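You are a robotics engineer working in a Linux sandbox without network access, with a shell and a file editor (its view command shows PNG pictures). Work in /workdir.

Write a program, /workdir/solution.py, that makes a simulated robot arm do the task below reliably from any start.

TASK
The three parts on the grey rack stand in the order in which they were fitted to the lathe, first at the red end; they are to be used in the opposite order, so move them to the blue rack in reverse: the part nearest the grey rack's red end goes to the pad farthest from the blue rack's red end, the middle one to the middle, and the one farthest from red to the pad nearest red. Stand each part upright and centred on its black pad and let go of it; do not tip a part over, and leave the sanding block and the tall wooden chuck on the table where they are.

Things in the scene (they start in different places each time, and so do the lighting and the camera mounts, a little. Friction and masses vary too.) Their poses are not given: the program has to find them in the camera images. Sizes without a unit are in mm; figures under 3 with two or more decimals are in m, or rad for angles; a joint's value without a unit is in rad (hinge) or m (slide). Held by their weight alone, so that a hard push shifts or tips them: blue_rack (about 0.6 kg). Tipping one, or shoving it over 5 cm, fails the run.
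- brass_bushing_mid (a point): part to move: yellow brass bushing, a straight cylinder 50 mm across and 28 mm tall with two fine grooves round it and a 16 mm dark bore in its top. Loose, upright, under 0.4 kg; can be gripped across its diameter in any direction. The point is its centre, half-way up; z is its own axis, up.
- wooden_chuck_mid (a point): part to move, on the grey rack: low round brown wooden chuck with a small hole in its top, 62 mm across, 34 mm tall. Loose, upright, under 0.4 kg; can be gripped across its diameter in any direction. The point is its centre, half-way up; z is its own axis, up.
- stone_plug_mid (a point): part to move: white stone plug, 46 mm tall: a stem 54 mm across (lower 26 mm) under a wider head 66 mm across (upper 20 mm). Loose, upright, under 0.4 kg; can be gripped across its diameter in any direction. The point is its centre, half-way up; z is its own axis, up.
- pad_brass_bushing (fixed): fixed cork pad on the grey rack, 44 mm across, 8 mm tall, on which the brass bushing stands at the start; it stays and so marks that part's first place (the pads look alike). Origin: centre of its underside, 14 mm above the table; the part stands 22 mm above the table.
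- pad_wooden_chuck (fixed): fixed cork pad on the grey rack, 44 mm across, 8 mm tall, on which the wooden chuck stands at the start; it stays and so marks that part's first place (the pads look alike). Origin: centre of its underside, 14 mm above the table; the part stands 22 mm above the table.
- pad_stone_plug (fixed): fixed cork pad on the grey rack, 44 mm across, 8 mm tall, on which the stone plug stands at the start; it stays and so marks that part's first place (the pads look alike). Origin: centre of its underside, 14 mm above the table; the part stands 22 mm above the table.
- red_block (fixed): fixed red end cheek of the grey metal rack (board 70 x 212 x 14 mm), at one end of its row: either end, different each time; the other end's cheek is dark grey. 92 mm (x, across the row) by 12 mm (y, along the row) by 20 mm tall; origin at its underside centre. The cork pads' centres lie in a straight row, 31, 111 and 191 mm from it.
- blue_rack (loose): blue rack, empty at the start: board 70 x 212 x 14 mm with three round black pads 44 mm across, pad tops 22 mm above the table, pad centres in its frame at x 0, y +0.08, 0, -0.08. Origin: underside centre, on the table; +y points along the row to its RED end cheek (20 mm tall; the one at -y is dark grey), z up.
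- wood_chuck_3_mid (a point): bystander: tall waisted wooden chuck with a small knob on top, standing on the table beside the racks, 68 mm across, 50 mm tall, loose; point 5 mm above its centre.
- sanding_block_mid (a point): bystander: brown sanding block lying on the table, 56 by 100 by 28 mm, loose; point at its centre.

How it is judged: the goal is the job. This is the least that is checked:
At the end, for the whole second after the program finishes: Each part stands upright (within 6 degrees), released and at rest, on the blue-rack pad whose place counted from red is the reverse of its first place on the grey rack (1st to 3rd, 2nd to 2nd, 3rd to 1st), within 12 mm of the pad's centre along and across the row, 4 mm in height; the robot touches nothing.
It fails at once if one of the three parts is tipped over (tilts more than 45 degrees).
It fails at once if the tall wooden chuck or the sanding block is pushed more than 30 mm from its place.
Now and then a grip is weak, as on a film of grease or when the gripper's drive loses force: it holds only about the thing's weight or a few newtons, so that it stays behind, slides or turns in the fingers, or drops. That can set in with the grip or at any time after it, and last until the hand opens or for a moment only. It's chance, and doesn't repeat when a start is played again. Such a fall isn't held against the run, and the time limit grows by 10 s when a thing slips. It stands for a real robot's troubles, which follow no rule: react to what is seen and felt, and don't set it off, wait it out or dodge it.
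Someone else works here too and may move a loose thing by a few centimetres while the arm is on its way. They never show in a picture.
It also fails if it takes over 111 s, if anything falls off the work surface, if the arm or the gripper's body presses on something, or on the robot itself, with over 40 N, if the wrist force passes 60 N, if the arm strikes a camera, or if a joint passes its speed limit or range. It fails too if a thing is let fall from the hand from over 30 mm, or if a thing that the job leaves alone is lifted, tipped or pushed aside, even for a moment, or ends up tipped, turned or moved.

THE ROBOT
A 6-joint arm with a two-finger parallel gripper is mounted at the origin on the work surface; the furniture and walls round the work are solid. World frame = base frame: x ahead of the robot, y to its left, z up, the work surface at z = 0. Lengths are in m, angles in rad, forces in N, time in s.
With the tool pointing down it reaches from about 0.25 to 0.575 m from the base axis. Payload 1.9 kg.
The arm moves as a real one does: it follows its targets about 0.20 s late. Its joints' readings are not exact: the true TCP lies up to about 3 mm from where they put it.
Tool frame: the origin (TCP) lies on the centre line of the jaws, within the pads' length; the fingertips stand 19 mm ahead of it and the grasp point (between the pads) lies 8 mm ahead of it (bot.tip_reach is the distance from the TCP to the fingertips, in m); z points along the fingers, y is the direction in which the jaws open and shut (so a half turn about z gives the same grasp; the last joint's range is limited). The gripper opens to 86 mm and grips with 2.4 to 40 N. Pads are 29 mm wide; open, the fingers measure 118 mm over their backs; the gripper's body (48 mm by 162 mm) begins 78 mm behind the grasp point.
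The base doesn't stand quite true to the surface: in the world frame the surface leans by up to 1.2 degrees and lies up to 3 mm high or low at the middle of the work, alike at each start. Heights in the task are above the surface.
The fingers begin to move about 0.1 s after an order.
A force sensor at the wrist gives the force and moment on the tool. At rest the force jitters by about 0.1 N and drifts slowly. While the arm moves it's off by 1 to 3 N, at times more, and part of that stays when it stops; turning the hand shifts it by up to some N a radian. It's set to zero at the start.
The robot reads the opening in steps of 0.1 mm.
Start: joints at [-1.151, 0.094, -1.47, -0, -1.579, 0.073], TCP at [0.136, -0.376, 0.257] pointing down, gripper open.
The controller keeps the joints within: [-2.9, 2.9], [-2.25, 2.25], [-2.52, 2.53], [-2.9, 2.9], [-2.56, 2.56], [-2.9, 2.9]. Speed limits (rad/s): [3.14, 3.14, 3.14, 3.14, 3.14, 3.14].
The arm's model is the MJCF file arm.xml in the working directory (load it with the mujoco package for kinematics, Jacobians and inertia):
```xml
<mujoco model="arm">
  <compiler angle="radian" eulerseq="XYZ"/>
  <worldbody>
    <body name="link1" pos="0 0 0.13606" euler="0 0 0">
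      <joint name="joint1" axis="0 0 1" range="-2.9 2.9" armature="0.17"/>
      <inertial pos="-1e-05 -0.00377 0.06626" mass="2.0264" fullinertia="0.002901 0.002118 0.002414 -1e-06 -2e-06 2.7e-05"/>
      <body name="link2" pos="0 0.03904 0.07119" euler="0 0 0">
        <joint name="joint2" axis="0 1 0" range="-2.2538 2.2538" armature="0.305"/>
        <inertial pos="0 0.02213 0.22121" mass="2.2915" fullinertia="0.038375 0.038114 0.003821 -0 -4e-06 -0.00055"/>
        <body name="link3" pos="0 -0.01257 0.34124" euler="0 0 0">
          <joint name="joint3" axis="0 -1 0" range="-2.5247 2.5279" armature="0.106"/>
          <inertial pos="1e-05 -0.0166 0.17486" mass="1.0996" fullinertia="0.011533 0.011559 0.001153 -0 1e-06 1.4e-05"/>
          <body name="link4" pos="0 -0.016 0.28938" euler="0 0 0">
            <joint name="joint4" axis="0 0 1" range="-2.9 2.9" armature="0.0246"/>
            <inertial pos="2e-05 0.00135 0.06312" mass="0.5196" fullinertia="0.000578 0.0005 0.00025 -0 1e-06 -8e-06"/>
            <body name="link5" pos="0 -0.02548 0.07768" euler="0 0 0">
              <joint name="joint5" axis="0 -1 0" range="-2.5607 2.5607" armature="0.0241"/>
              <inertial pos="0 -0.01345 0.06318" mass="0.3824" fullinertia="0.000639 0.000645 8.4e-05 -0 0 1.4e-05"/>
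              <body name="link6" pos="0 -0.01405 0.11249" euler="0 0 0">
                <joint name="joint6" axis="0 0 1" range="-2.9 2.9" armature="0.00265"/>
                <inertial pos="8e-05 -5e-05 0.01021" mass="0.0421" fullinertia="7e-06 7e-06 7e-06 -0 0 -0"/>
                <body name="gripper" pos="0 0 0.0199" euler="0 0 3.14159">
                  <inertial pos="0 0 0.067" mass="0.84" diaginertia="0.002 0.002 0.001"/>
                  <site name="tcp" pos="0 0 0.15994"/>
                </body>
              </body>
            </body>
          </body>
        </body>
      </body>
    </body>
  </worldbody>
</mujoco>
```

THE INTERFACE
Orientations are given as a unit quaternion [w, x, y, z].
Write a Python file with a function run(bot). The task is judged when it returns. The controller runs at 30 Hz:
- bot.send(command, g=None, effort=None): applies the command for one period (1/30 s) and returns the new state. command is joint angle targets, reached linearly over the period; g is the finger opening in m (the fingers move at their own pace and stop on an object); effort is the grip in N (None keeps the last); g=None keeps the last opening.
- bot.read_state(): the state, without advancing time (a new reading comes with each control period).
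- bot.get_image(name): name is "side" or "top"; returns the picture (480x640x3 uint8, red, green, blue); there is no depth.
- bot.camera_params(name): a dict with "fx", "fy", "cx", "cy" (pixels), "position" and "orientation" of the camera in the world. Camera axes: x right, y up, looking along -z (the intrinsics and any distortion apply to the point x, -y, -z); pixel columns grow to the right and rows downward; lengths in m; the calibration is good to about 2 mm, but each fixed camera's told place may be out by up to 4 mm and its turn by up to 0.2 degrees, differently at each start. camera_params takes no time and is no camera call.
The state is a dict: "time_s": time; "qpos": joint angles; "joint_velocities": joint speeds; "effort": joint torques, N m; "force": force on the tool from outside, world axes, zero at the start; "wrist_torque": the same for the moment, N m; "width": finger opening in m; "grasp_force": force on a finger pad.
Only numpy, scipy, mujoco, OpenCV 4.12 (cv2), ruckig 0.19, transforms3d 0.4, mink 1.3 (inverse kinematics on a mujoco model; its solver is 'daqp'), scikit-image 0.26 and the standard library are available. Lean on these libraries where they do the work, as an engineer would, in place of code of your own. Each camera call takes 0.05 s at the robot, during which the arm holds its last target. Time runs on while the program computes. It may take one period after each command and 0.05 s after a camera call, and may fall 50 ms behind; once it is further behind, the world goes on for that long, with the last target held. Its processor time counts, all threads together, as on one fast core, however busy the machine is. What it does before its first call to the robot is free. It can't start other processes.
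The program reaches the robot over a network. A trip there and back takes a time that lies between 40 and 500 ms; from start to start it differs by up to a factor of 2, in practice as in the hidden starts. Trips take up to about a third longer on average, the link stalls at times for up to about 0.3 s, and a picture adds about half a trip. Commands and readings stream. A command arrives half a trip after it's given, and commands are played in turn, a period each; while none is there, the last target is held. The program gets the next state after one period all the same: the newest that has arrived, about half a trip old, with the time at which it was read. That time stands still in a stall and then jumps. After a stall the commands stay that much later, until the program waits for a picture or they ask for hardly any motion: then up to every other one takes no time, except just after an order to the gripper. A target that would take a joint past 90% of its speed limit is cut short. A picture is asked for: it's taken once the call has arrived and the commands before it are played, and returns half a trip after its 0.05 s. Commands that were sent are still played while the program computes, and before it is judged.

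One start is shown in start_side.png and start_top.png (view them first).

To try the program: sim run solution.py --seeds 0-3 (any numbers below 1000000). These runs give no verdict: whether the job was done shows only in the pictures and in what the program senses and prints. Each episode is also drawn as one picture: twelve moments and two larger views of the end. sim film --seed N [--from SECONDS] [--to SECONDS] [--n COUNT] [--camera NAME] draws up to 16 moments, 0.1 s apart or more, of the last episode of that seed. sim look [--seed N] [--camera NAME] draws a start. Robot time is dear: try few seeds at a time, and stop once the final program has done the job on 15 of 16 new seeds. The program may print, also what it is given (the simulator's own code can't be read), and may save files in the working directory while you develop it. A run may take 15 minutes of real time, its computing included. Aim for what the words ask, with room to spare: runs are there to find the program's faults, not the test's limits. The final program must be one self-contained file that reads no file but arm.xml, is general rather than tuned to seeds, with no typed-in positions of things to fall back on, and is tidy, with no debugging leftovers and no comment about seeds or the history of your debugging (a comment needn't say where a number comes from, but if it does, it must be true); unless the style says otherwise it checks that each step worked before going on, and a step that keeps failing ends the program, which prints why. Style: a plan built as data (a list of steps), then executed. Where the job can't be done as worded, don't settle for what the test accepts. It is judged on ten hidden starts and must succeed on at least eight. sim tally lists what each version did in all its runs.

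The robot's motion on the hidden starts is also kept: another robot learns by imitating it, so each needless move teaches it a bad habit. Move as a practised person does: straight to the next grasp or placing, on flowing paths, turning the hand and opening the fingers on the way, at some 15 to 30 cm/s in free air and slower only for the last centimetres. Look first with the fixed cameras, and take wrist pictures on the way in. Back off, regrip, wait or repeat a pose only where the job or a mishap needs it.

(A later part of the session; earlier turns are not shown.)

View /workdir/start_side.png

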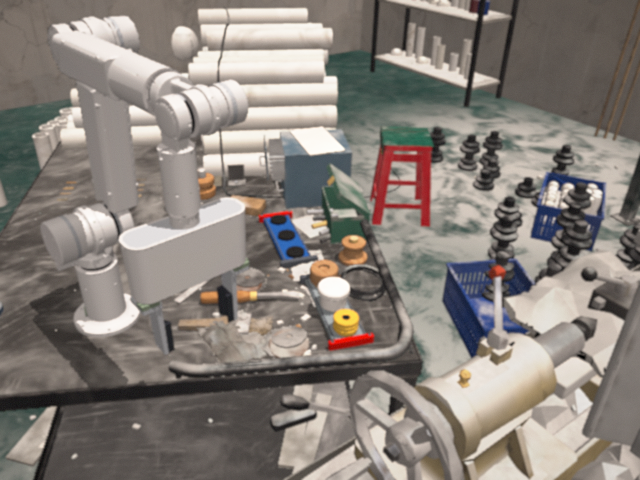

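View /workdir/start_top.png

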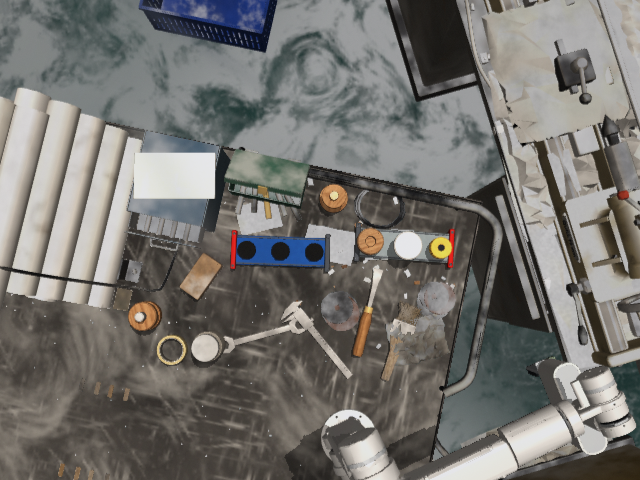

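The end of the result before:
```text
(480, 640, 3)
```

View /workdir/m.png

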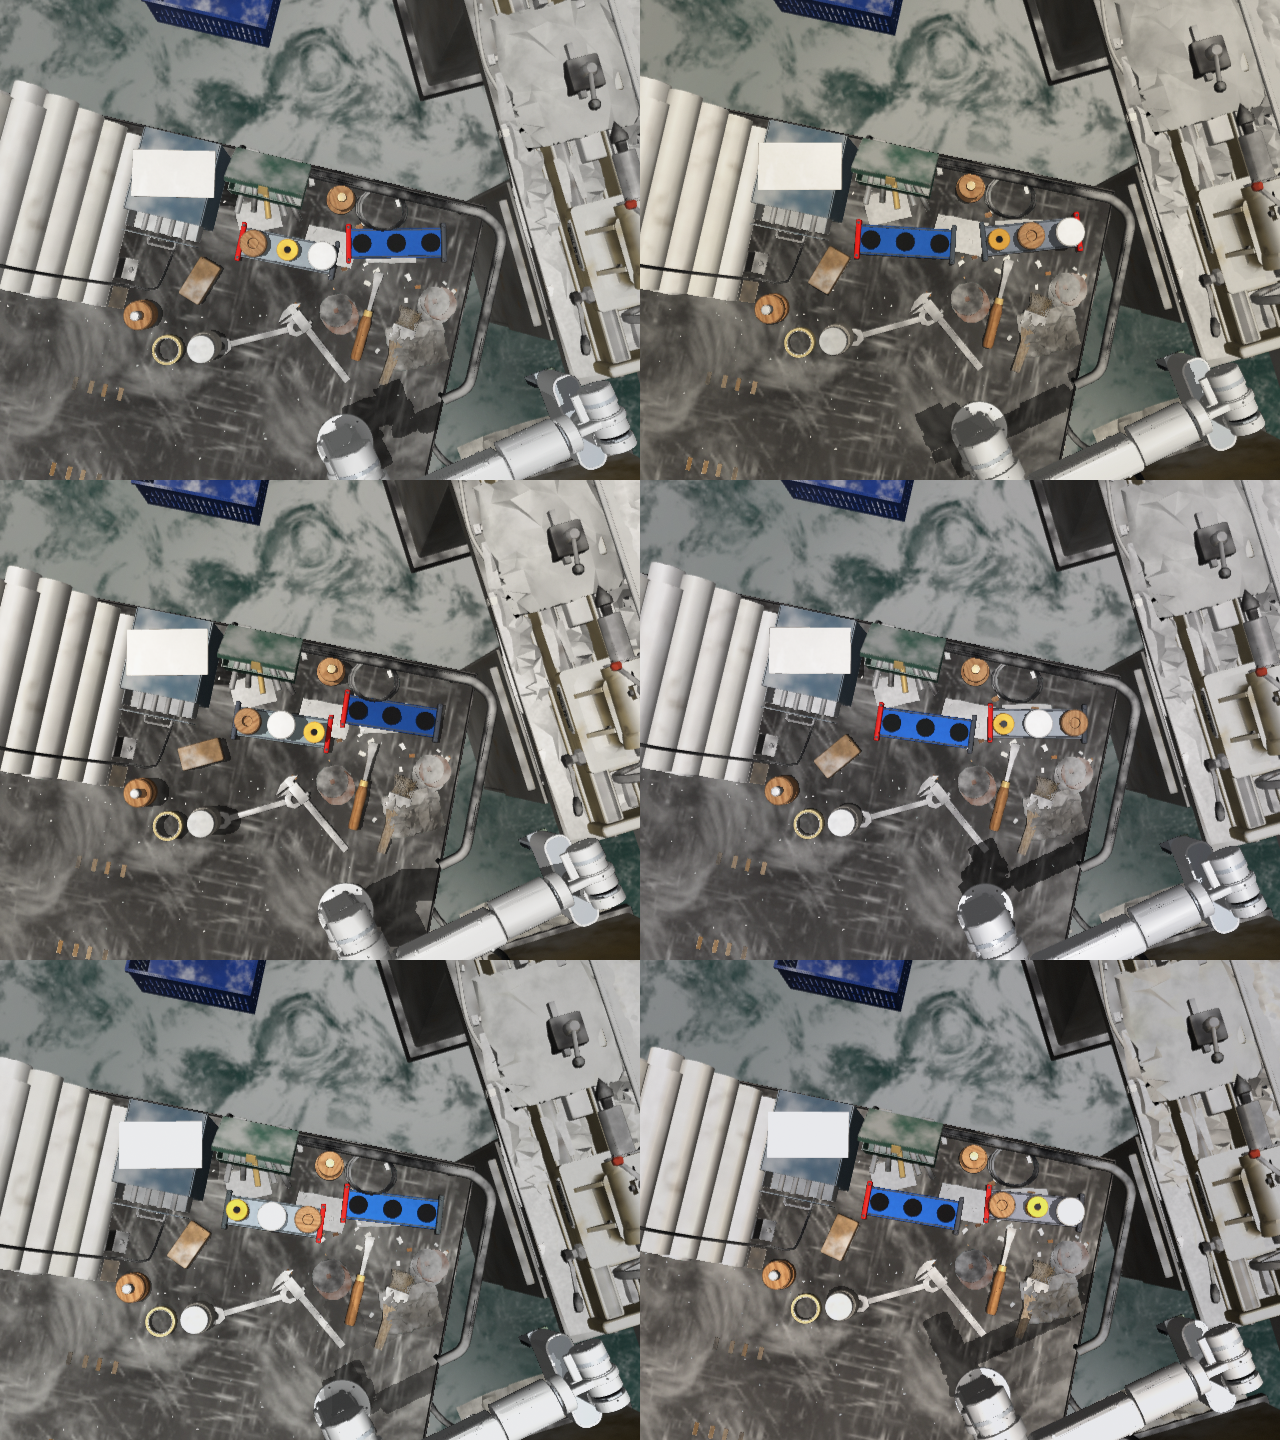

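```bash
cd /workdir; mkdir -p data; cat > probe.py <<'E'
import numpy as np, cv2, pickle, time, glob
def run(bot):
    s=bot.read_state(); print(s, bot.tip_reach, [a for a in dir(bot) if not a.startswith('_')])
    d={}
    for n in ('top','side'):
        d[n]=bot.get_image(n); d[n+'_p']=bot.camera_params(n); print(d[n+'_p'], bot.read_state()['time_s'])
    d['top2']=bot.get_image('top')
    ts=[]
    for i in range(10): ts.append(round(bot.send(s['qpos'])['time_s'],3))
    print(ts)
    pickle.dump(d,open('data/p%d.pkl'%time.time_ns(),'wb'))
E
sim run probe.py --seeds 0-3; ls data
```

```text
seed 0: ran (2.29 s)
  peaks (forces smoothed over 0.04 s; joint_speed as a share of its limit): {'wrist_N': 0.17, 'joint_speed': 0.0}
  printed:
    {'time_s': 0.0, 'qpos': array([-1.14943383,  0.09654022, -1.47415463,  0.00311269, -1.57843275,
            0.0725754 ]), 'joint_velocities': array([ 7.75180070e-04,  2.18073228e-04, -2.17754271e-03, -3.21093687e-04,
           -1.68409373e-03, -2.15495608e-05]), 'effort': array([-2.31852273e-02, -9.50336956e+00,  8.11058991e+00, -5.47774865e-01,
           -2.22667140e-01,  4.26758502e-03]), 'force': array([0., 0., 0.]), 'wrist_torque': array([-2.78852545e-05, -3.92354440e-04,  2.37339281e-04]), 'grasp_force': 0.0, 'width': 0.085766} 0.019 ['IKError', 'camera_params', 'get_image', 'read_state', 'send', 'tip_reach']
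    {'fx': 648.5019280344474, 'fy': 648.5019280344474, 'cx': 317.57270681301276, 'cy': 234.30322881240483, 'position': array([0.37204545, 0.07302994, 1.5245917 ]), 'orientation': array([ 0.70815968,  0.02352449, -0.02711605, -0.70513912])} 0.15
    {'fx': 570.9299891018029, 'fy': 570.9299891018029, 'cx': 316.01458124515125, 'cy': 236.25846977137337, 'position': array([ 0.05430961, -1.00041922,  0.7462137 ]), 'orientation': array([ 0.85633891,  0.48054541, -0.08715812, -0.1678191 ])} 0.35
    [0.583, 0.617, 0.65, 0.683, 0.717, 0.75, 0.783, 0.817, 0.85, 0.883]
seed 1: ran (2.15 s)
  peaks (forces smoothed over 0.04 s; joint_speed as a share of its limit): {'wrist_N': 0.17, 'joint_speed': 0.0}
  printed:
    {'time_s': 0.0, 'qpos': array([-1.14943121,  0.09654262, -1.47415828,  0.00311008, -1.57843201,
            0.07258232]), 'joint_velocities': array([-0.00018118,  0.00089224, -0.00197357,  0.00019693,  0.00097717,
            0.00118516]), 'effort': array([-0.02087536, -9.51733728,  8.11586182, -0.546193  , -0.2108966 ,
            0.00992612]), 'force': array([0., 0., 0.]), 'wrist_torque': array([0.00454761, 0.00303157, 0.00171359]), 'grasp_force': 0.0, 'width': 0.085766} 0.019 ['IKError', 'camera_params', 'get_image', 'read_state', 'send', 'tip_reach']
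    {'fx': 648.5019280344474, 'fy': 648.5019280344474, 'cx': 317.57270681301276, 'cy': 234.30322881240483, 'position': array([0.37431235, 0.06157389, 1.5217513 ]), 'orientation': array([-0.70006588, -0.0139785 ,  0.02102464,  0.71363179])} 0.1167
    {'fx': 570.9299891018029, 'fy': 570.9299891018029, 'cx': 316.01458124515125, 'cy': 236.25846977137337, 'position': array([ 0.07169883, -0.99513556,  0.76926092]), 'orientation': array([ 0.8659655 ,  0.46622242, -0.08501808, -0.15972579])} 0.2833
    [0.475, 0.508, 0.542, 0.575, 0.608, 0.642, 0.667, 0.708, 0.742, 0.775]
seed 2: ran (2.38 s)
  peaks (forces smoothed over 0.04 s; joint_speed as a share of its limit): {'wrist_N': 0.17, 'joint_speed': 0.0}
  printed:
    {'time_s': 0.0, 'qpos': array([-1.14942768,  0.09654271, -1.4741566 ,  0.00311244, -1.57843486,
            0.07258442]), 'joint_velocities': array([-3.53647602e-04,  2.87793089e-05,  8.68715680e-05,  7.53474358e-04,
            3.07052809e-04, -1.03846350e-03]), 'effort': array([-2.31469621e-02, -9.52672654e+00,  8.11017365e+00, -5.47987210e-01,
           -2.21700621e-01, -7.66589760e-03]), 'force': array([0., 0., 0.]), 'wrist_torque': array([-6.98109894e-05,  6.60668533e-04,  4.98205815e-04]), 'grasp_force': 0.0, 'width': 0.085766} 0.019 ['IKError', 'camera_params', 'get_image', 'read_state', 'send', 'tip_reach']
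    {'fx': 648.5019280344474, 'fy': 648.5019280344474, 'cx': 317.57270681301276, 'cy': 234.30322881240483, 'position': array([0.35867225, 0.05510309, 1.54831677]), 'orientation': array([-0.6963291 , -0.02414798,  0.02439986,  0.71690119])} 0.1583
    {'fx': 570.9299891018029, 'fy': 570.9299891018029, 'cx': 316.01458124515125, 'cy': 236.25846977137337, 'position': array([ 0.07625588, -1.00143949,  0.76404438]), 'orientation': array([ 0.85634335,  0.48337508, -0.08523256, -0.16049923])} 0.3917
    [0.65, 0.683, 0.717, 0.75, 0.783, 0.817, 0.85, 0.883, 0.917, 0.95]
seed 3: ran (2.28 s)
  peaks (forces smoothed over 0.04 s; joint_speed as a share of its limit): {'wrist_N': 0.17, 'joint_speed': 0.0}
  printed:
    {'time_s': 0.0, 'qpos': array([-1.14943022,  0.09654224, -1.47415921,  0.00311214, -1.57842848,
            0.07258094]), 'joint_velocities': array([-0.0005814 ,  0.00133945, -0.00064124,  0.00102877, -0.00080415,
           -0.00071369]), 'effort': array([-3.20620912e-02, -9.54250143e+00,  8.10777396e+00, -5.36037036e-01,
           -2.16674192e-01, -1.52062446e-03]), 'force': array([0., 0., 0.]), 'wrist_torque': array([-0.00358008,  0.00056074,  0.00272919]), 'grasp_force': 0.0, 'width': 0.085766} 0.019 ['IKError', 'camera_params', 'get_image', 'read_state', 'send', 'tip_reach']
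    {'fx': 648.5019280344474, 'fy': 648.5019280344474, 'cx': 317.57270681301276, 'cy': 234.30322881240483, 'position': array([0.37418282, 0.05453558, 1.54375011]), 'orientation': array([-0.70236523, -0.0198371 ,  0.02005793,  0.71125752])} 0.15
    {'fx': 570.9299891018029, 'fy': 570.9299891018029, 'cx': 316.01458124515125, 'cy': 236.25846977137337, 'position': array([ 0.05388441, -1.00480284,  0.76027031]), 'orientation': array([ 0.86216613,  0.47444284, -0.09953135, -0.14719736])} 0.35
    [0.575, 0.608, 0.633, 0.675, 0.708, 0.742, 0.775, 0.808, 0.842, 0.875]
seed 0 drawn, picture: /workdir/pics/film_4_0.png
seed 1 drawn, picture: /workdir/pics/film_4_1.png
seed 2 drawn, picture: /workdir/pics/film_4_2.png
seed 3 drawn, picture: /workdir/pics/film_4_3.png
4 run
p1799221183919138630.pkl
p1799221184145002152.pkl
p1799221184171535491.pkl
p1799221184223280828.pkl
```

```bash
cd /workdir; cat > v.py <<'E'
import cv2,numpy as np,pickle,glob
rows=[];rs=[]
for f in sorted(glob.glob('data/p*.pkl')):
    d=pickle.load(open(f,'rb'))
    rows.append(cv2.resize(d['top'][160:300,170:490],None,fx=3,fy=3,interpolation=cv2.INTER_CUBIC))
    rs.append(cv2.resize(d['side'][180:380,220:420],None,fx=4,fy=4,interpolation=cv2.INTER_CUBIC))
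    print((d['top'].astype(float)-d['top2']).std())
cv2.imwrite('m.png',np.vstack([np.hstack(rows[:2]),np.hstack(rows[2:])])[...,::-1])
cv2.imwrite('m2.png',np.vstack([np.hstack(rs[:2]),np.hstack(rs[2:])])[...,::-1])
E
python v.py
```

View /workdir/m.png

View /workdir/m2.png

View /workdir/pics/film_4_0.png

```text
1.0214564262295855
0.9473801798786473
0.9499079020457515
0.9558923397680589
```

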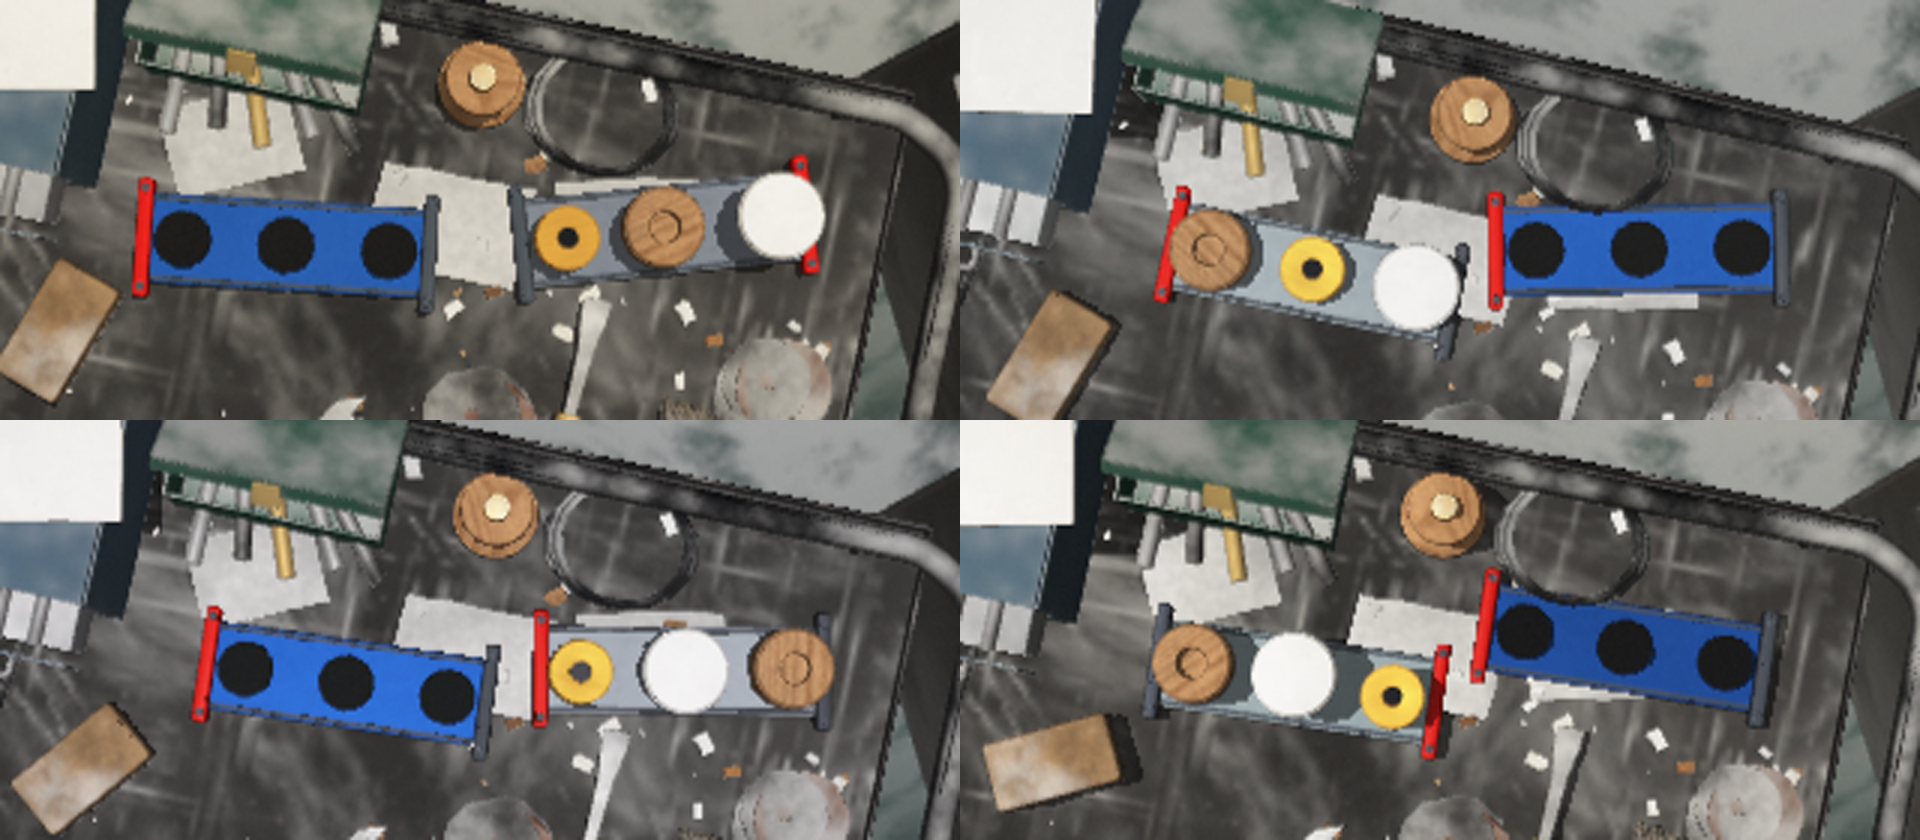

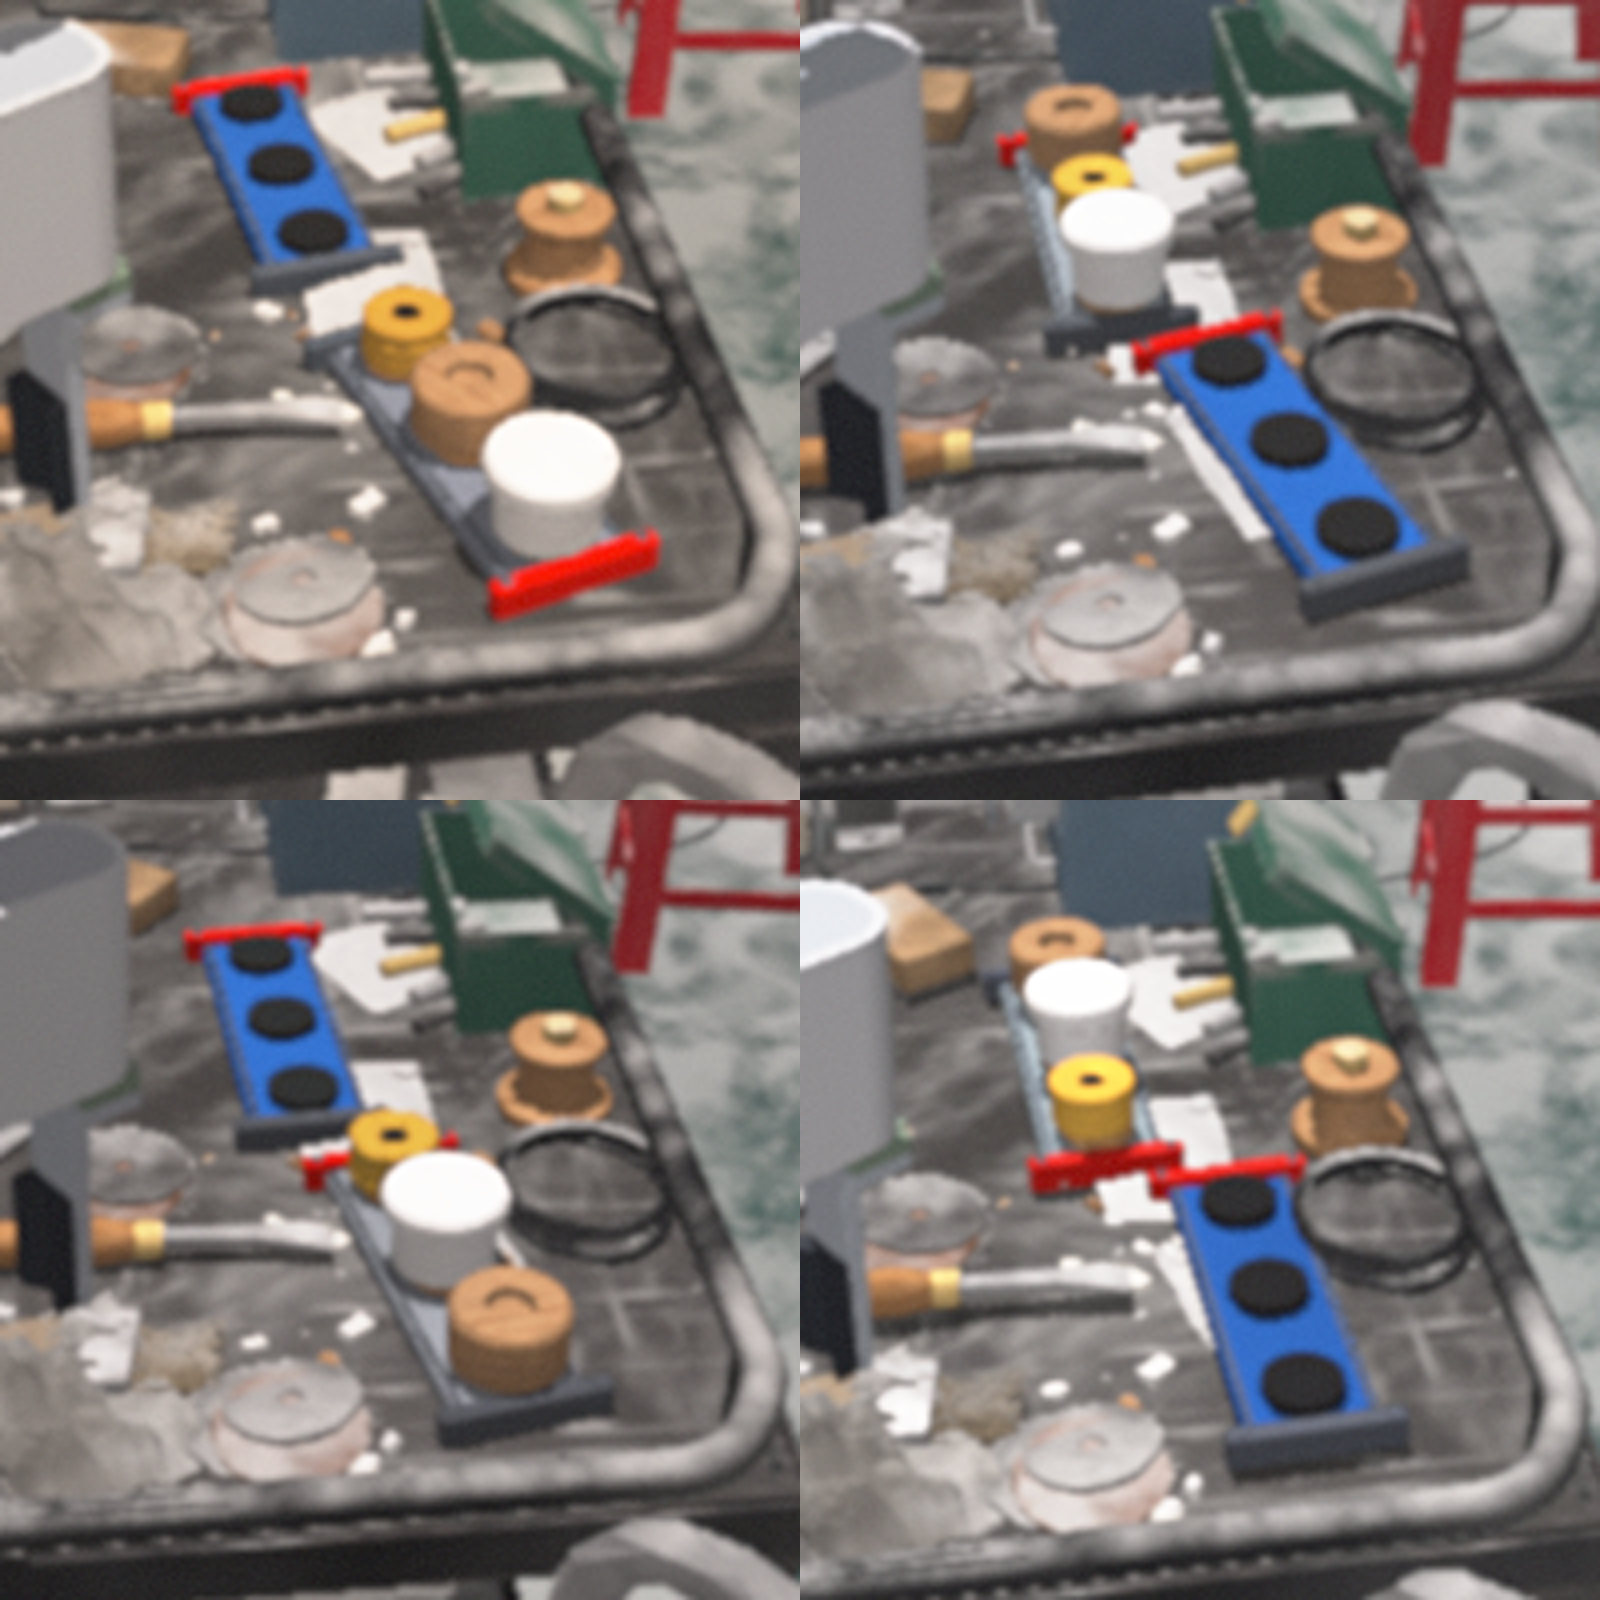

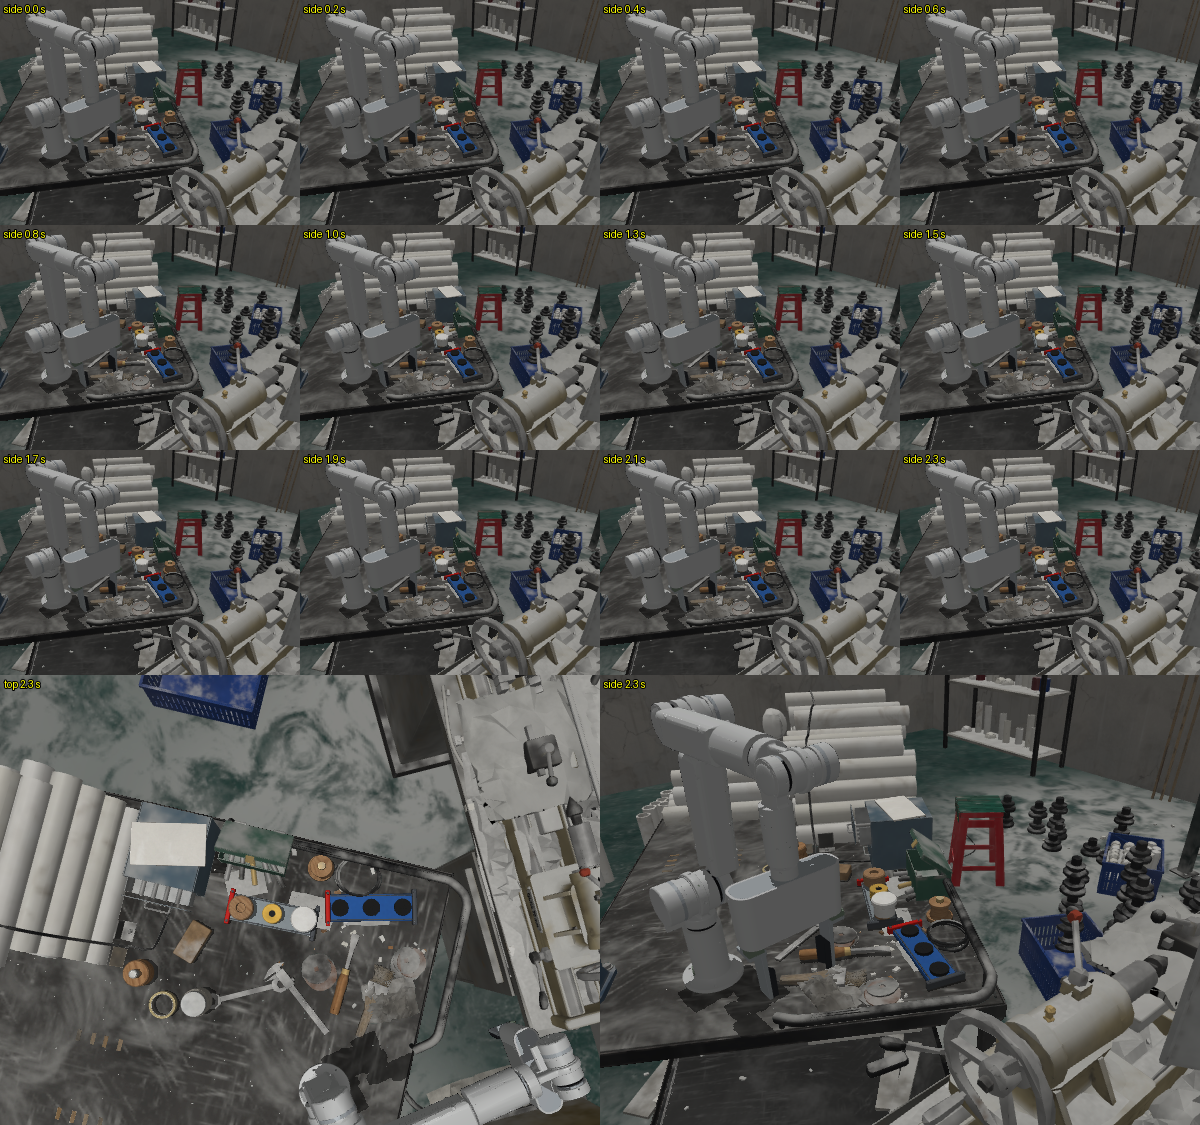

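```bash
cd /workdir; cat > v.py <<'E'
import cv2,numpy as np,pickle,glob
from scipy.spatial.transform import Rotation as Ro
def proj(p,P):
    R=Ro.from_quat(p['orientation'],scalar_first=True).as_matrix()
    c=(P-p['position'])@R
    return np.stack([p['cx']+p['fx']*c[...,0]/-c[...,2],p['cy']-p['fy']*c[...,1]/-c[...,2]],-1)
rows=[]
for f in sorted(glob.glob('data/p*.pkl')):
    d=pickle.load(open(f,'rb'))
    X,Y=np.meshgrid(np.arange(.65,.25,-.001),np.arange(.5,-.35,-.001),indexing='ij')
    r=[]
    for n in('top','side'):
        uv=proj(d[n+'_p'],np.stack([X,Y,X*0+.022],-1)).astype('f4')
        o=cv2.remap(d[n],uv,None,cv2.INTER_CUBIC)
        o[::50,::2]=(0,255,0);o[::2,::50]=(0,255,0)
        r.append(o)
        m=(o[...,2].astype(int)-o[...,0]>50)
        o2=cv2.remap(d[n],uv,None,cv2.INTER_CUBIC)
        k=((o2.max(2)<60)&(o2[...,2].astype(int)-o2[...,0]<25)).astype('u1')
        N,l,s,c=cv2.connectedComponentsWithStats(cv2.morphologyEx(k,cv2.MORPH_OPEN,np.ones((9,9))))
        print(n,[(round(650-c[i,1],1),round(500-c[i,0],1),s[i,4]) for i in range(1,N) if 1000<s[i,4]<2400 and 180<c[i,1]<300])
    rows.append(np.hstack(r))
cv2.imwrite('m.png',np.vstack(rows)[...,::-1])
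E
python v.py | sed 's/np\.[a-z0-9]*//g'
```

View /workdir/m.png

```text
top [((440.8), (247.6), (1355)), ((434.9), (168.0), (1339)), ((428.6), (88.4), (1343))]
side [((443.6), (230.0), (1086)), ((437.6), (151.9), (1152)), ((431.2), (72.9), (1191))]
top [((461.7), (-116.5), (1338)), ((463.0), (-196.7), (1350)), ((460.2), (-36.7), (1323))]
side [((456.5), (-201.8), (1261)), ((455.0), (-122.2), (1215)), ((453.4), (-42.8), (1209))]
top [((443.3), (209.2), (1320)), ((431.0), (130.4), (1292)), ((419.0), (51.4), (1298))]
side [((426.3), (-260.0), (1113)), ((441.2), (199.1), (1102)), ((429.7), (121.4), (1132)), ((417.6), (43.5), (1181))]
top [((456.4), (-120.6), (1382)), ((441.8), (-199.2), (1381))]
side [((467.6), (-41.1), (1333)), ((453.3), (-120.1), (1322)), ((438.8), (-198.7), (1337))]
```

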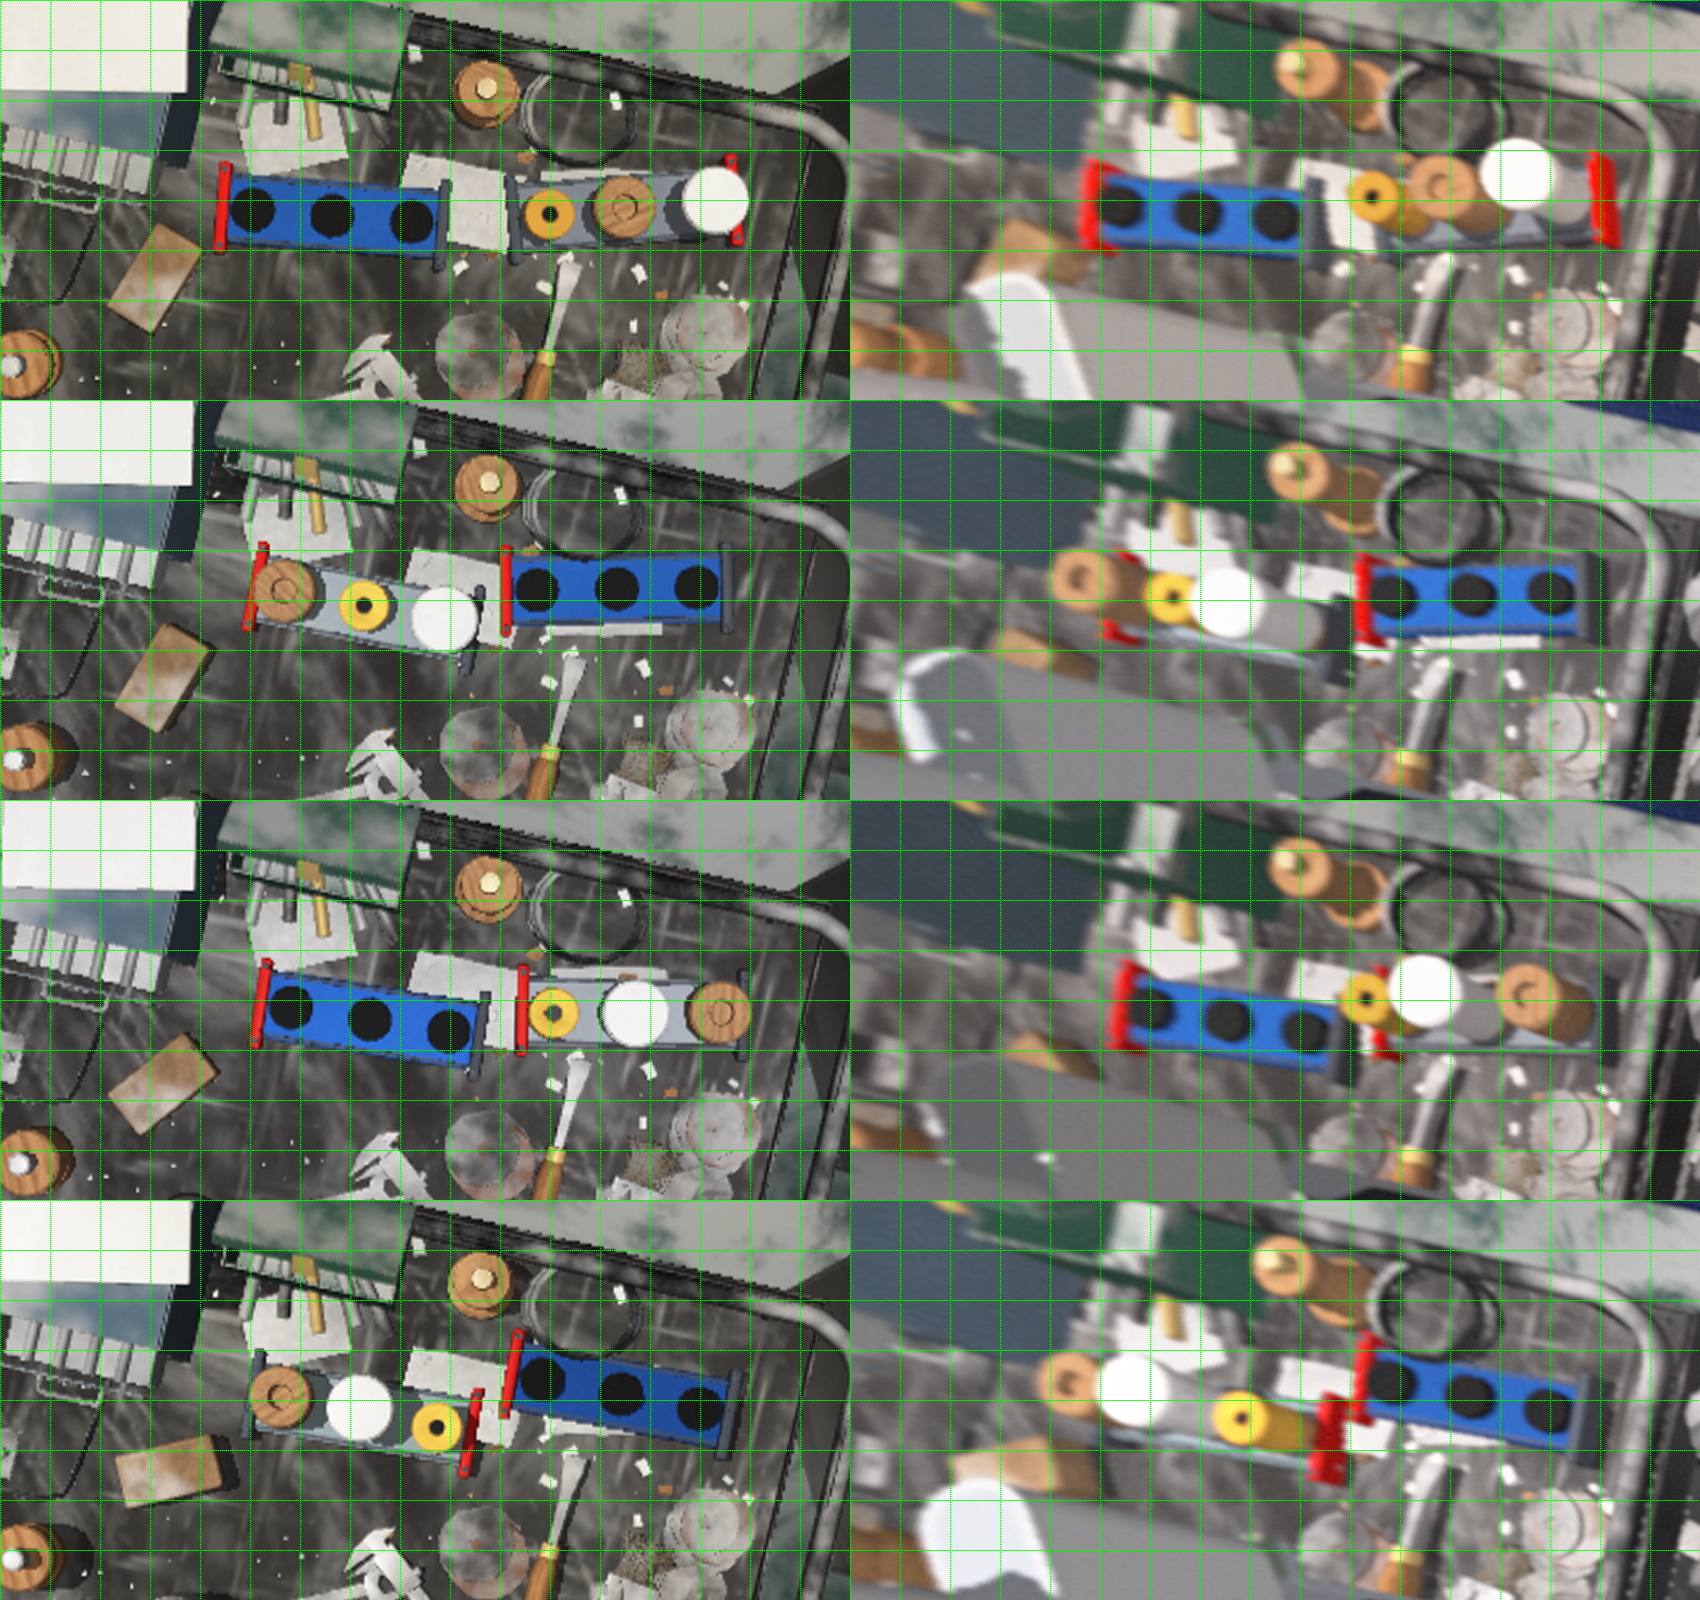

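```bash
cd /workdir; cat > p1.py <<'E'
"""Move three parts from the grey rack to the blue rack, in reverse order.

The top camera finds the racks and parts. The side camera, which looks in
between the fingers, checks each target just before the hand comes down on it.
Lengths are in m and heights are above the table.
"""
from dataclasses import dataclass
from itertools import product

import cv2
import mink
import mujoco
import numpy as np
from scipy.spatial.transform import Rotation

DT = 1 / 30
UP = np.array([0.0, 0.0, 1.0])

# Racks.
PITCH, PAD_RADIUS, PAD_TOP = 0.080, 0.022, 0.022
BOARD_HALF_WIDTH, BOARD_HALF_LENGTH, BOARD_TOP = 0.035, 0.106, 0.014
CHEEK_OFFSET, CHEEK_HALF_WIDTH, CHEEK_HALF_THICKNESS, CHEEK_TOP = 0.111, 0.046, 0.006, 0.020

# Vision.
CELL = 0.001                    # grid of the rectified pictures
WORK_CENTRE, WORK_HALF = np.array([0.39, 0.0]), np.array([0.22, 0.45])
RIM_SEEN = 0.35                 # share of an outline that counts as having seen it


class Failure(Exception):
    """A step did not work."""


def heading(angle):
    return np.array([np.cos(angle), np.sin(angle), 0.0])


def flat_distance(a, b):
    return float(np.linalg.norm((a - b)[:2]))


def ramp(value, low, high):
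    return np.clip((value - low) / (high - low), 0, 1)


# --------------------------------------------------------------------------- vision

def blue(r, g, b):
    return ramp((b - r) / (b + 20), 0.3, 0.5) * np.maximum(b - r, 0)


def red(r, g, b):
    return ramp((r - g) / (r + 20), 0.45, 0.6) * np.maximum(r - g, 0)


def yellow(r, g, b):
    return ramp((g - b) / (r + 20), 0.3, 0.42) * np.maximum(g - b, 0)


def brown(r, g, b):
    warm = ramp((r - b) / (r + 20), 0.2, 0.35) * ramp((r - g) / (r + 20), 0.5, 0.4)
    return warm * ramp((g - b) / (r + 20), 0.44, 0.34) * np.maximum(r - b, 0)


def white(r, g, b):
    low, high = np.minimum(np.minimum(r, g), b), np.maximum(np.maximum(r, g), b)
    return ramp((high - low) / (high + 20), 0.25, 0.15) * np.maximum(low - 70, 0)


@dataclass
class Part:
    name: str
    radius: float               # of its top face, its widest section
    height: float
    colour: object
    top: np.ndarray = None      # centre of the top face, as last known


@dataclass
class Rack:
    centre: np.ndarray          # on the table
    angle: float                # of the direction to its red end

    def point(self, along, across=0.0, z=0.0):
        return (self.centre + np.multiply.outer(along, heading(self.angle))
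                + np.multiply.outer(across, heading(self.angle + np.pi / 2)) + np.multiply.outer(z, UP))

    def pad(self, place):
        """Centre of a pad's top; place 0 is nearest the red end."""
        return self.point((1 - place) * PITCH, z=PAD_TOP)


def circle(count):
    angles = np.linspace(0, 2 * np.pi, count, endpoint=False)
    return np.stack([np.cos(angles), np.sin(angles), 0 * angles], 1)


class View:
    """One picture, in which coloured outlines of known shape are searched for."""

    def __init__(self, image, params):
        self.image, self.params = image, params
        self.eye = np.asarray(params["position"], float)
        self.axes = Rotation.from_quat(params["orientation"], scalar_first=True).as_matrix()

    def slide(self, points, z):
        """Move points along their lines of sight to height z."""
        rays = points - self.eye
        return self.eye + rays * ((z - self.eye[2]) / rays[..., 2:])

    def rectify(self, centre, half):
        """Red, green and blue on the level plane around centre; rows run along x."""
        p, cells = self.params, np.round(np.asarray(half) / CELL).astype(int)
        corner = centre - np.append(cells * CELL, 0)
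        lens = np.array([[p["fx"], 0, -p["cx"]], [0, -p["fy"], -p["cy"]], [0, 0, -1]])
        plane = np.column_stack([[0, CELL, 0], [CELL, 0, 0], corner - self.eye])
        patch = cv2.warpPerspective(self.image, lens @ self.axes.T @ plane, tuple(2 * cells[::-1] + 1),
                                    flags=cv2.INTER_LINEAR | cv2.WARP_INVERSE_MAP)
        return cv2.split(patch.astype(np.float32))

    @staticmethod
    def edges(channels, colour):
        """Outward normals, of up to unit length, on the borders of a colour."""
        smooth = cv2.GaussianBlur(colour(*channels), (0, 0), 1.2)
        dx, dy = cv2.Sobel(smooth, -1, 0, 1, scale=-1 / 8), cv2.Sobel(smooth, -1, 1, 0, scale=-1 / 8)
        size = cv2.magnitude(dx, dy)
        crest = np.minimum(size / (cv2.dilate(size, np.ones((5, 5))) + 1e-3), 1) ** 2
        return np.dstack([dx, dy]) * (crest / (size + 1.5))[..., None]

    def match(self, edges, centre, half, points, normals):
        """Share of an outline that lies on edges, for every shift within the rectified patch."""
        cells = np.round(np.asarray(half) / CELL).astype(int)
        index = np.round((self.slide(points, centre[2]) - centre)[:, :2] / CELL).astype(int) + cells
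        index = np.clip(index, 0, 2 * cells)
        template = np.zeros((*(2 * cells + 1), 2), np.float32)
        np.add.at(template, (index[:, 0], index[:, 1]), normals[:, :2] / len(points))
        return cv2.matchTemplate(edges, template, cv2.TM_CCORR)

    def find_part(self, part, centre, reach, count=1, axis=UP):
        """Best (score, top centre) matches of a part's top face, at the height of centre."""
        half = np.full(2, round(part.radius + 0.004, 3))
        channels = self.rectify(centre, half + reach)
        spokes = Rotation.align_vectors(axis, UP)[0].apply(circle(120))
        rim = centre + (part.radius - 0.001) * spokes
        score = self.match(self.edges(channels, part.colour), centre, half, rim, spokes)
        side, trim = int(1.3 * part.radius / CELL), round(half[0] / CELL)
        filled = cv2.blur(ramp(part.colour(*channels), 10, 30), (side, side))
        score *= ramp(filled[trim:-trim, trim:-trim], 0.2, 0.55)
        found = []
        for _ in range(count):
            value, cell, shift = peak(score)
            found.append((value, centre + shift))
            cv2.circle(score, cell, round(part.radius / CELL), 0, -1)
        return found

    def rack_outlines(self, rack):
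        """(points, outward normals) of the blue rack's blue and red silhouettes."""
        def silhouette(points, outward, bottom, top):
            facing = np.sum((self.eye - points) * outward, 1) > 0
            return points + np.where(facing, bottom, top)[:, None] * UP

        def side(along, across, normal, top):
            points = rack.point(*np.broadcast_arrays(along, across))
            normals = np.tile(normal, (len(points), 1))
            return silhouette(points, normals, 0, top), normals

        row, cross, ring = heading(rack.angle), heading(rack.angle + np.pi / 2), circle(60)
        blues = [(silhouette(rack.point(k * PITCH) + PAD_RADIUS * ring, ring, BOARD_TOP, PAD_TOP), -ring)
                 for k in (-1, 0, 1)]
        reds = []
        for s in (-1, 1):
            blues.append(side(np.linspace(-0.1, 0.1, 40), s * BOARD_HALF_WIDTH, s * cross, BOARD_TOP))
            reds.append(side(CHEEK_OFFSET + s * CHEEK_HALF_THICKNESS, np.linspace(-0.04, 0.04, 20),
                             s * row, CHEEK_TOP))
            reds.append(side(CHEEK_OFFSET + np.linspace(-0.004, 0.004, 5), s * CHEEK_HALF_WIDTH,
                             s * cross, CHEEK_TOP))
        return [tuple(np.vstack(column) for column in zip(*group)) for group in (blues, reds)]

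    def find_rack(self, guess, reach, turns):
        """Best (score, rack) within reach of a guess, turned by one of the given angles."""
        centre = guess.point(0, z=BOARD_TOP)
        corners = np.array([Rack(guess.centre, guess.angle + turn).point(0.135, s * 0.055) - guess.centre
                            for turn in turns for s in (-1, 1)])
        half = np.round(np.abs(corners[:, :2]).max(0), 3)
        channels = self.rectify(centre, half + reach)
        blues, reds = self.edges(channels, blue), self.edges(channels, red)
        found = []
        for turn in turns:
            board, cheek = self.rack_outlines(Rack(guess.centre, guess.angle + turn))
            value, _, shift = peak(0.85 * self.match(blues, centre, half, *board)
                                   + 0.15 * self.match(reds, centre, half, *cheek))
            found.append((value, Rack(guess.centre + shift, guess.angle + turn)))
        return max(found, key=lambda item: item[0])

    def red_end(self, centre, angle):
        """The rack at centre, lying along angle, turned so that it points to its red cheek."""
        channels = self.rectify(centre + CHEEK_TOP * UP, (0.15, 0.15))
        redness, racks, amounts = red(*channels), (Rack(centre, angle), Rack(centre, angle + np.pi)), []
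        along, across = np.meshgrid(np.arange(-0.006, 0.007, 0.002), np.arange(-0.044, 0.045, 0.002))
        for rack in racks:
            cells = (rack.point(CHEEK_OFFSET + along, across) - centre + 0.15) / CELL
            amounts.append(np.mean(redness[cells[..., 0].astype(int), cells[..., 1].astype(int)] > 30))
        if max(amounts) < 0.1 or min(amounts) > 0.6 * max(amounts):
            raise Failure("cannot tell which end of a rack is red")
        return racks[int(np.argmax(amounts))]


def peak(score):
    """Value, cell and shift from the middle (finer than a cell) of a score map's maximum."""
    _, value, _, (col, row) = cv2.minMaxLoc(score)
    rows, cols = np.mgrid[max(row - 2, 0):min(row + 3, score.shape[0]),
                          max(col - 2, 0):min(col + 3, score.shape[1])]
    weight = np.maximum(score[rows, cols] - 0.7 * value, 1e-9)
    cell = np.array([np.average(rows, weights=weight), np.average(cols, weights=weight)])
    return value, (col, row), np.append((cell - (np.array(score.shape) - 1) / 2) * CELL, 0)


def find_blue_rack(view):
    """Search the whole work area of a top view for the blue rack."""
    mask = (blue(*view.rectify(np.append(WORK_CENTRE, BOARD_TOP), WORK_HALF)) > 40).astype(np.uint8)
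    contours, _ = cv2.findContours(mask, cv2.RETR_EXTERNAL, cv2.CHAIN_APPROX_SIMPLE)
    if not contours:
        raise Failure("the blue rack is not in sight")
    box = cv2.boxPoints(cv2.minAreaRect(max(contours, key=cv2.contourArea)))[:, ::-1]
    length = max(box[1] - box[0], box[2] - box[1], key=np.linalg.norm)
    centre = np.append(WORK_CENTRE - WORK_HALF + box.mean(0) * CELL, 0)
    guess = view.red_end(centre, np.arctan2(length[1], length[0]))
    score, rack = view.find_rack(guess, 0.01, np.radians(np.arange(-2, 2.1, 0.5)))
    if score < RIM_SEEN:
        raise Failure("nothing in sight has the blue rack's shape")
    return rack


def find_grey_rack(view, parts):
    """Set each part's place from the one row of three that they form; return that row's rack."""
    options = [view.find_part(part, np.append(WORK_CENTRE, PAD_TOP + part.height), WORK_HALF - 0.03, 4)
               for part in parts]
    rows = []
    for choice in product(*options):
        scores, tops = zip(*choice)
        spots = np.array(tops)[:, :2]
        centre = spots.mean(0)
        direction = np.linalg.svd(spots - centre)[2][0]
        slots = np.argsort(np.argsort(spots @ direction)) - 1
        misfit = np.linalg.norm(spots - centre - np.outer(slots * PITCH, direction), axis=1).max()
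        if misfit < 0.012 and min(scores) > RIM_SEEN:
            rows.append((sum(scores), tops, centre, direction))
    if not rows:
        raise Failure("the row of three parts is not in sight")
    _, tops, centre, direction = max(rows, key=lambda row: row[0])
    for part, top in zip(parts, tops):
        part.top = top
    return view.red_end(np.append(centre, 0), np.arctan2(direction[1], direction[0]))
E
cat > t1.py <<'E'
from p1 import *
import pickle,glob,time
np.set_printoptions(precision=1,suppress=True)
cv2.setNumThreads(1)
for f in sorted(glob.glob('data/p*.pkl')):
    d=pickle.load(open(f,'rb'))
    T,S=View(d['top'],d['top_p']),View(d['side'],d['side_p'])
    parts=[Part('brass',.025,.028,yellow),Part('wood',.031,.034,brown),Part('plug',.033,.046,white)]
    t=time.time();b=find_blue_rack(T);t1=time.time();g=find_grey_rack(T,parts);t2=time.time()
    print('times',t1-t,t2-t1,b.centre*1e3,np.degrees(b.angle),g.centre*1e3,np.degrees(g.angle), T.find_rack(b,.004,[0])[0])
    t=time.time();sc,r=S.find_rack(b,.05,np.radians(np.arange(-12,12.1,2)));print(' side rack',sc,(r.centre-b.centre)*1e3,np.degrees(r.angle-b.angle),time.time()-t)
    for p in parts:
        t=time.time();(sc,q),=S.find_part(p,p.top,.025)
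        print(' ',p.name,p.top*1e3,[round(x[0],2) for x in T.find_part(p, np.append(WORK_CENTRE,p.top[2]),WORK_HALF-.03,3)],'side',round(sc,2),(q-p.top)*1e3)
E
python t1.py
```

```text
times 0.09033489227294922 0.16436481475830078 [434.7 168.3   0. ] 85.60129920728743 [ 441.5 -124.4    0. ] -85.34789991827276 0.6461898684501648
 side rack 0.301826536655426 [ 7.2 -5.   0. ] 0.0 0.16607356071472168
  brass [434.9 -47.   50. ] [0.68, 0.02, 0.01] side 0.42 [  2.3 -14.8   0. ]
  wood [ 441.7 -119.7   56. ] [0.81, 0.41, 0.31] side 0.41 [  4.2 -14.9   0. ]
  plug [ 447.9 -206.6   68. ] [0.78, 0.4, 0.29] side 0.57 [ 4.8 -9.5  0. ]
times 0.06555700302124023 0.1505725383758545 [ 461.6 -117.     0. ] 91.18206519499563 [443.2 134.9   0. ] 79.60611050681699 0.6297726631164551
 side rack 0.2662205696105957 [-7.1 -1.8  0. ] 0.0 0.15473604202270508
  brass [443.4 135.   50. ] [0.82, 0.01, 0.01] side 0.41 [-5.6 -2.7  0. ]
  wood [457.4 212.8  56. ] [0.75, 0.44, 0.3] side 0.63 [-6.1 -5.1  0. ]
  plug [428.8  56.8  68. ] [0.69, 0.45, 0.38] side 0.56 [-5.9 -7.   0. ]
times 0.08156275749206543 0.14841604232788086 [430.7 130.6   0. ] 81.17961915372877 [ 435.8 -131.4    0. ] 90.1169440630974 0.6211265325546265
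 side rack 0.3008889853954315 [3.9 2.8 0. ] 0.0 0.16495251655578613
  brass [436.1 -51.2  50. ] [0.76, 0.01, 0.01] side 0.48 [-1.7 -4.7  0. ]
  wood [ 436.4 -213.7   56. ] [0.74, 0.39, 0.29] side 0.67 [ 0.1 -2.   0. ]
  plug [ 434.9 -129.3   68. ] [0.75, 0.41, 0.34] side 0.59 [ 0.6 -2.2  0. ]
times 0.0831913948059082 0.15452790260314941 [ 456.4 -121.     0. ] 79.53082514846602 [437.7 139.3   0. ] 258.89495103366824 0.6041322946548462
 side rack 0.3014155924320221 [-2.6  4.9  0. ] 0.0 0.17520523071289062
  brass [421.6  63.1  50. ] [0.8, 0.01, 0.01] side 0.76 [-2.4  3.2  0. ]
  wood [451.6 216.2  56. ] [0.82, 0.44, 0.29] side 0.56 [-3.   4.9  0. ]
  plug [439.8 138.5  68. ] [0.79, 0.43, 0.41] side 0.56 [-3.1  5.9  0. ]
```

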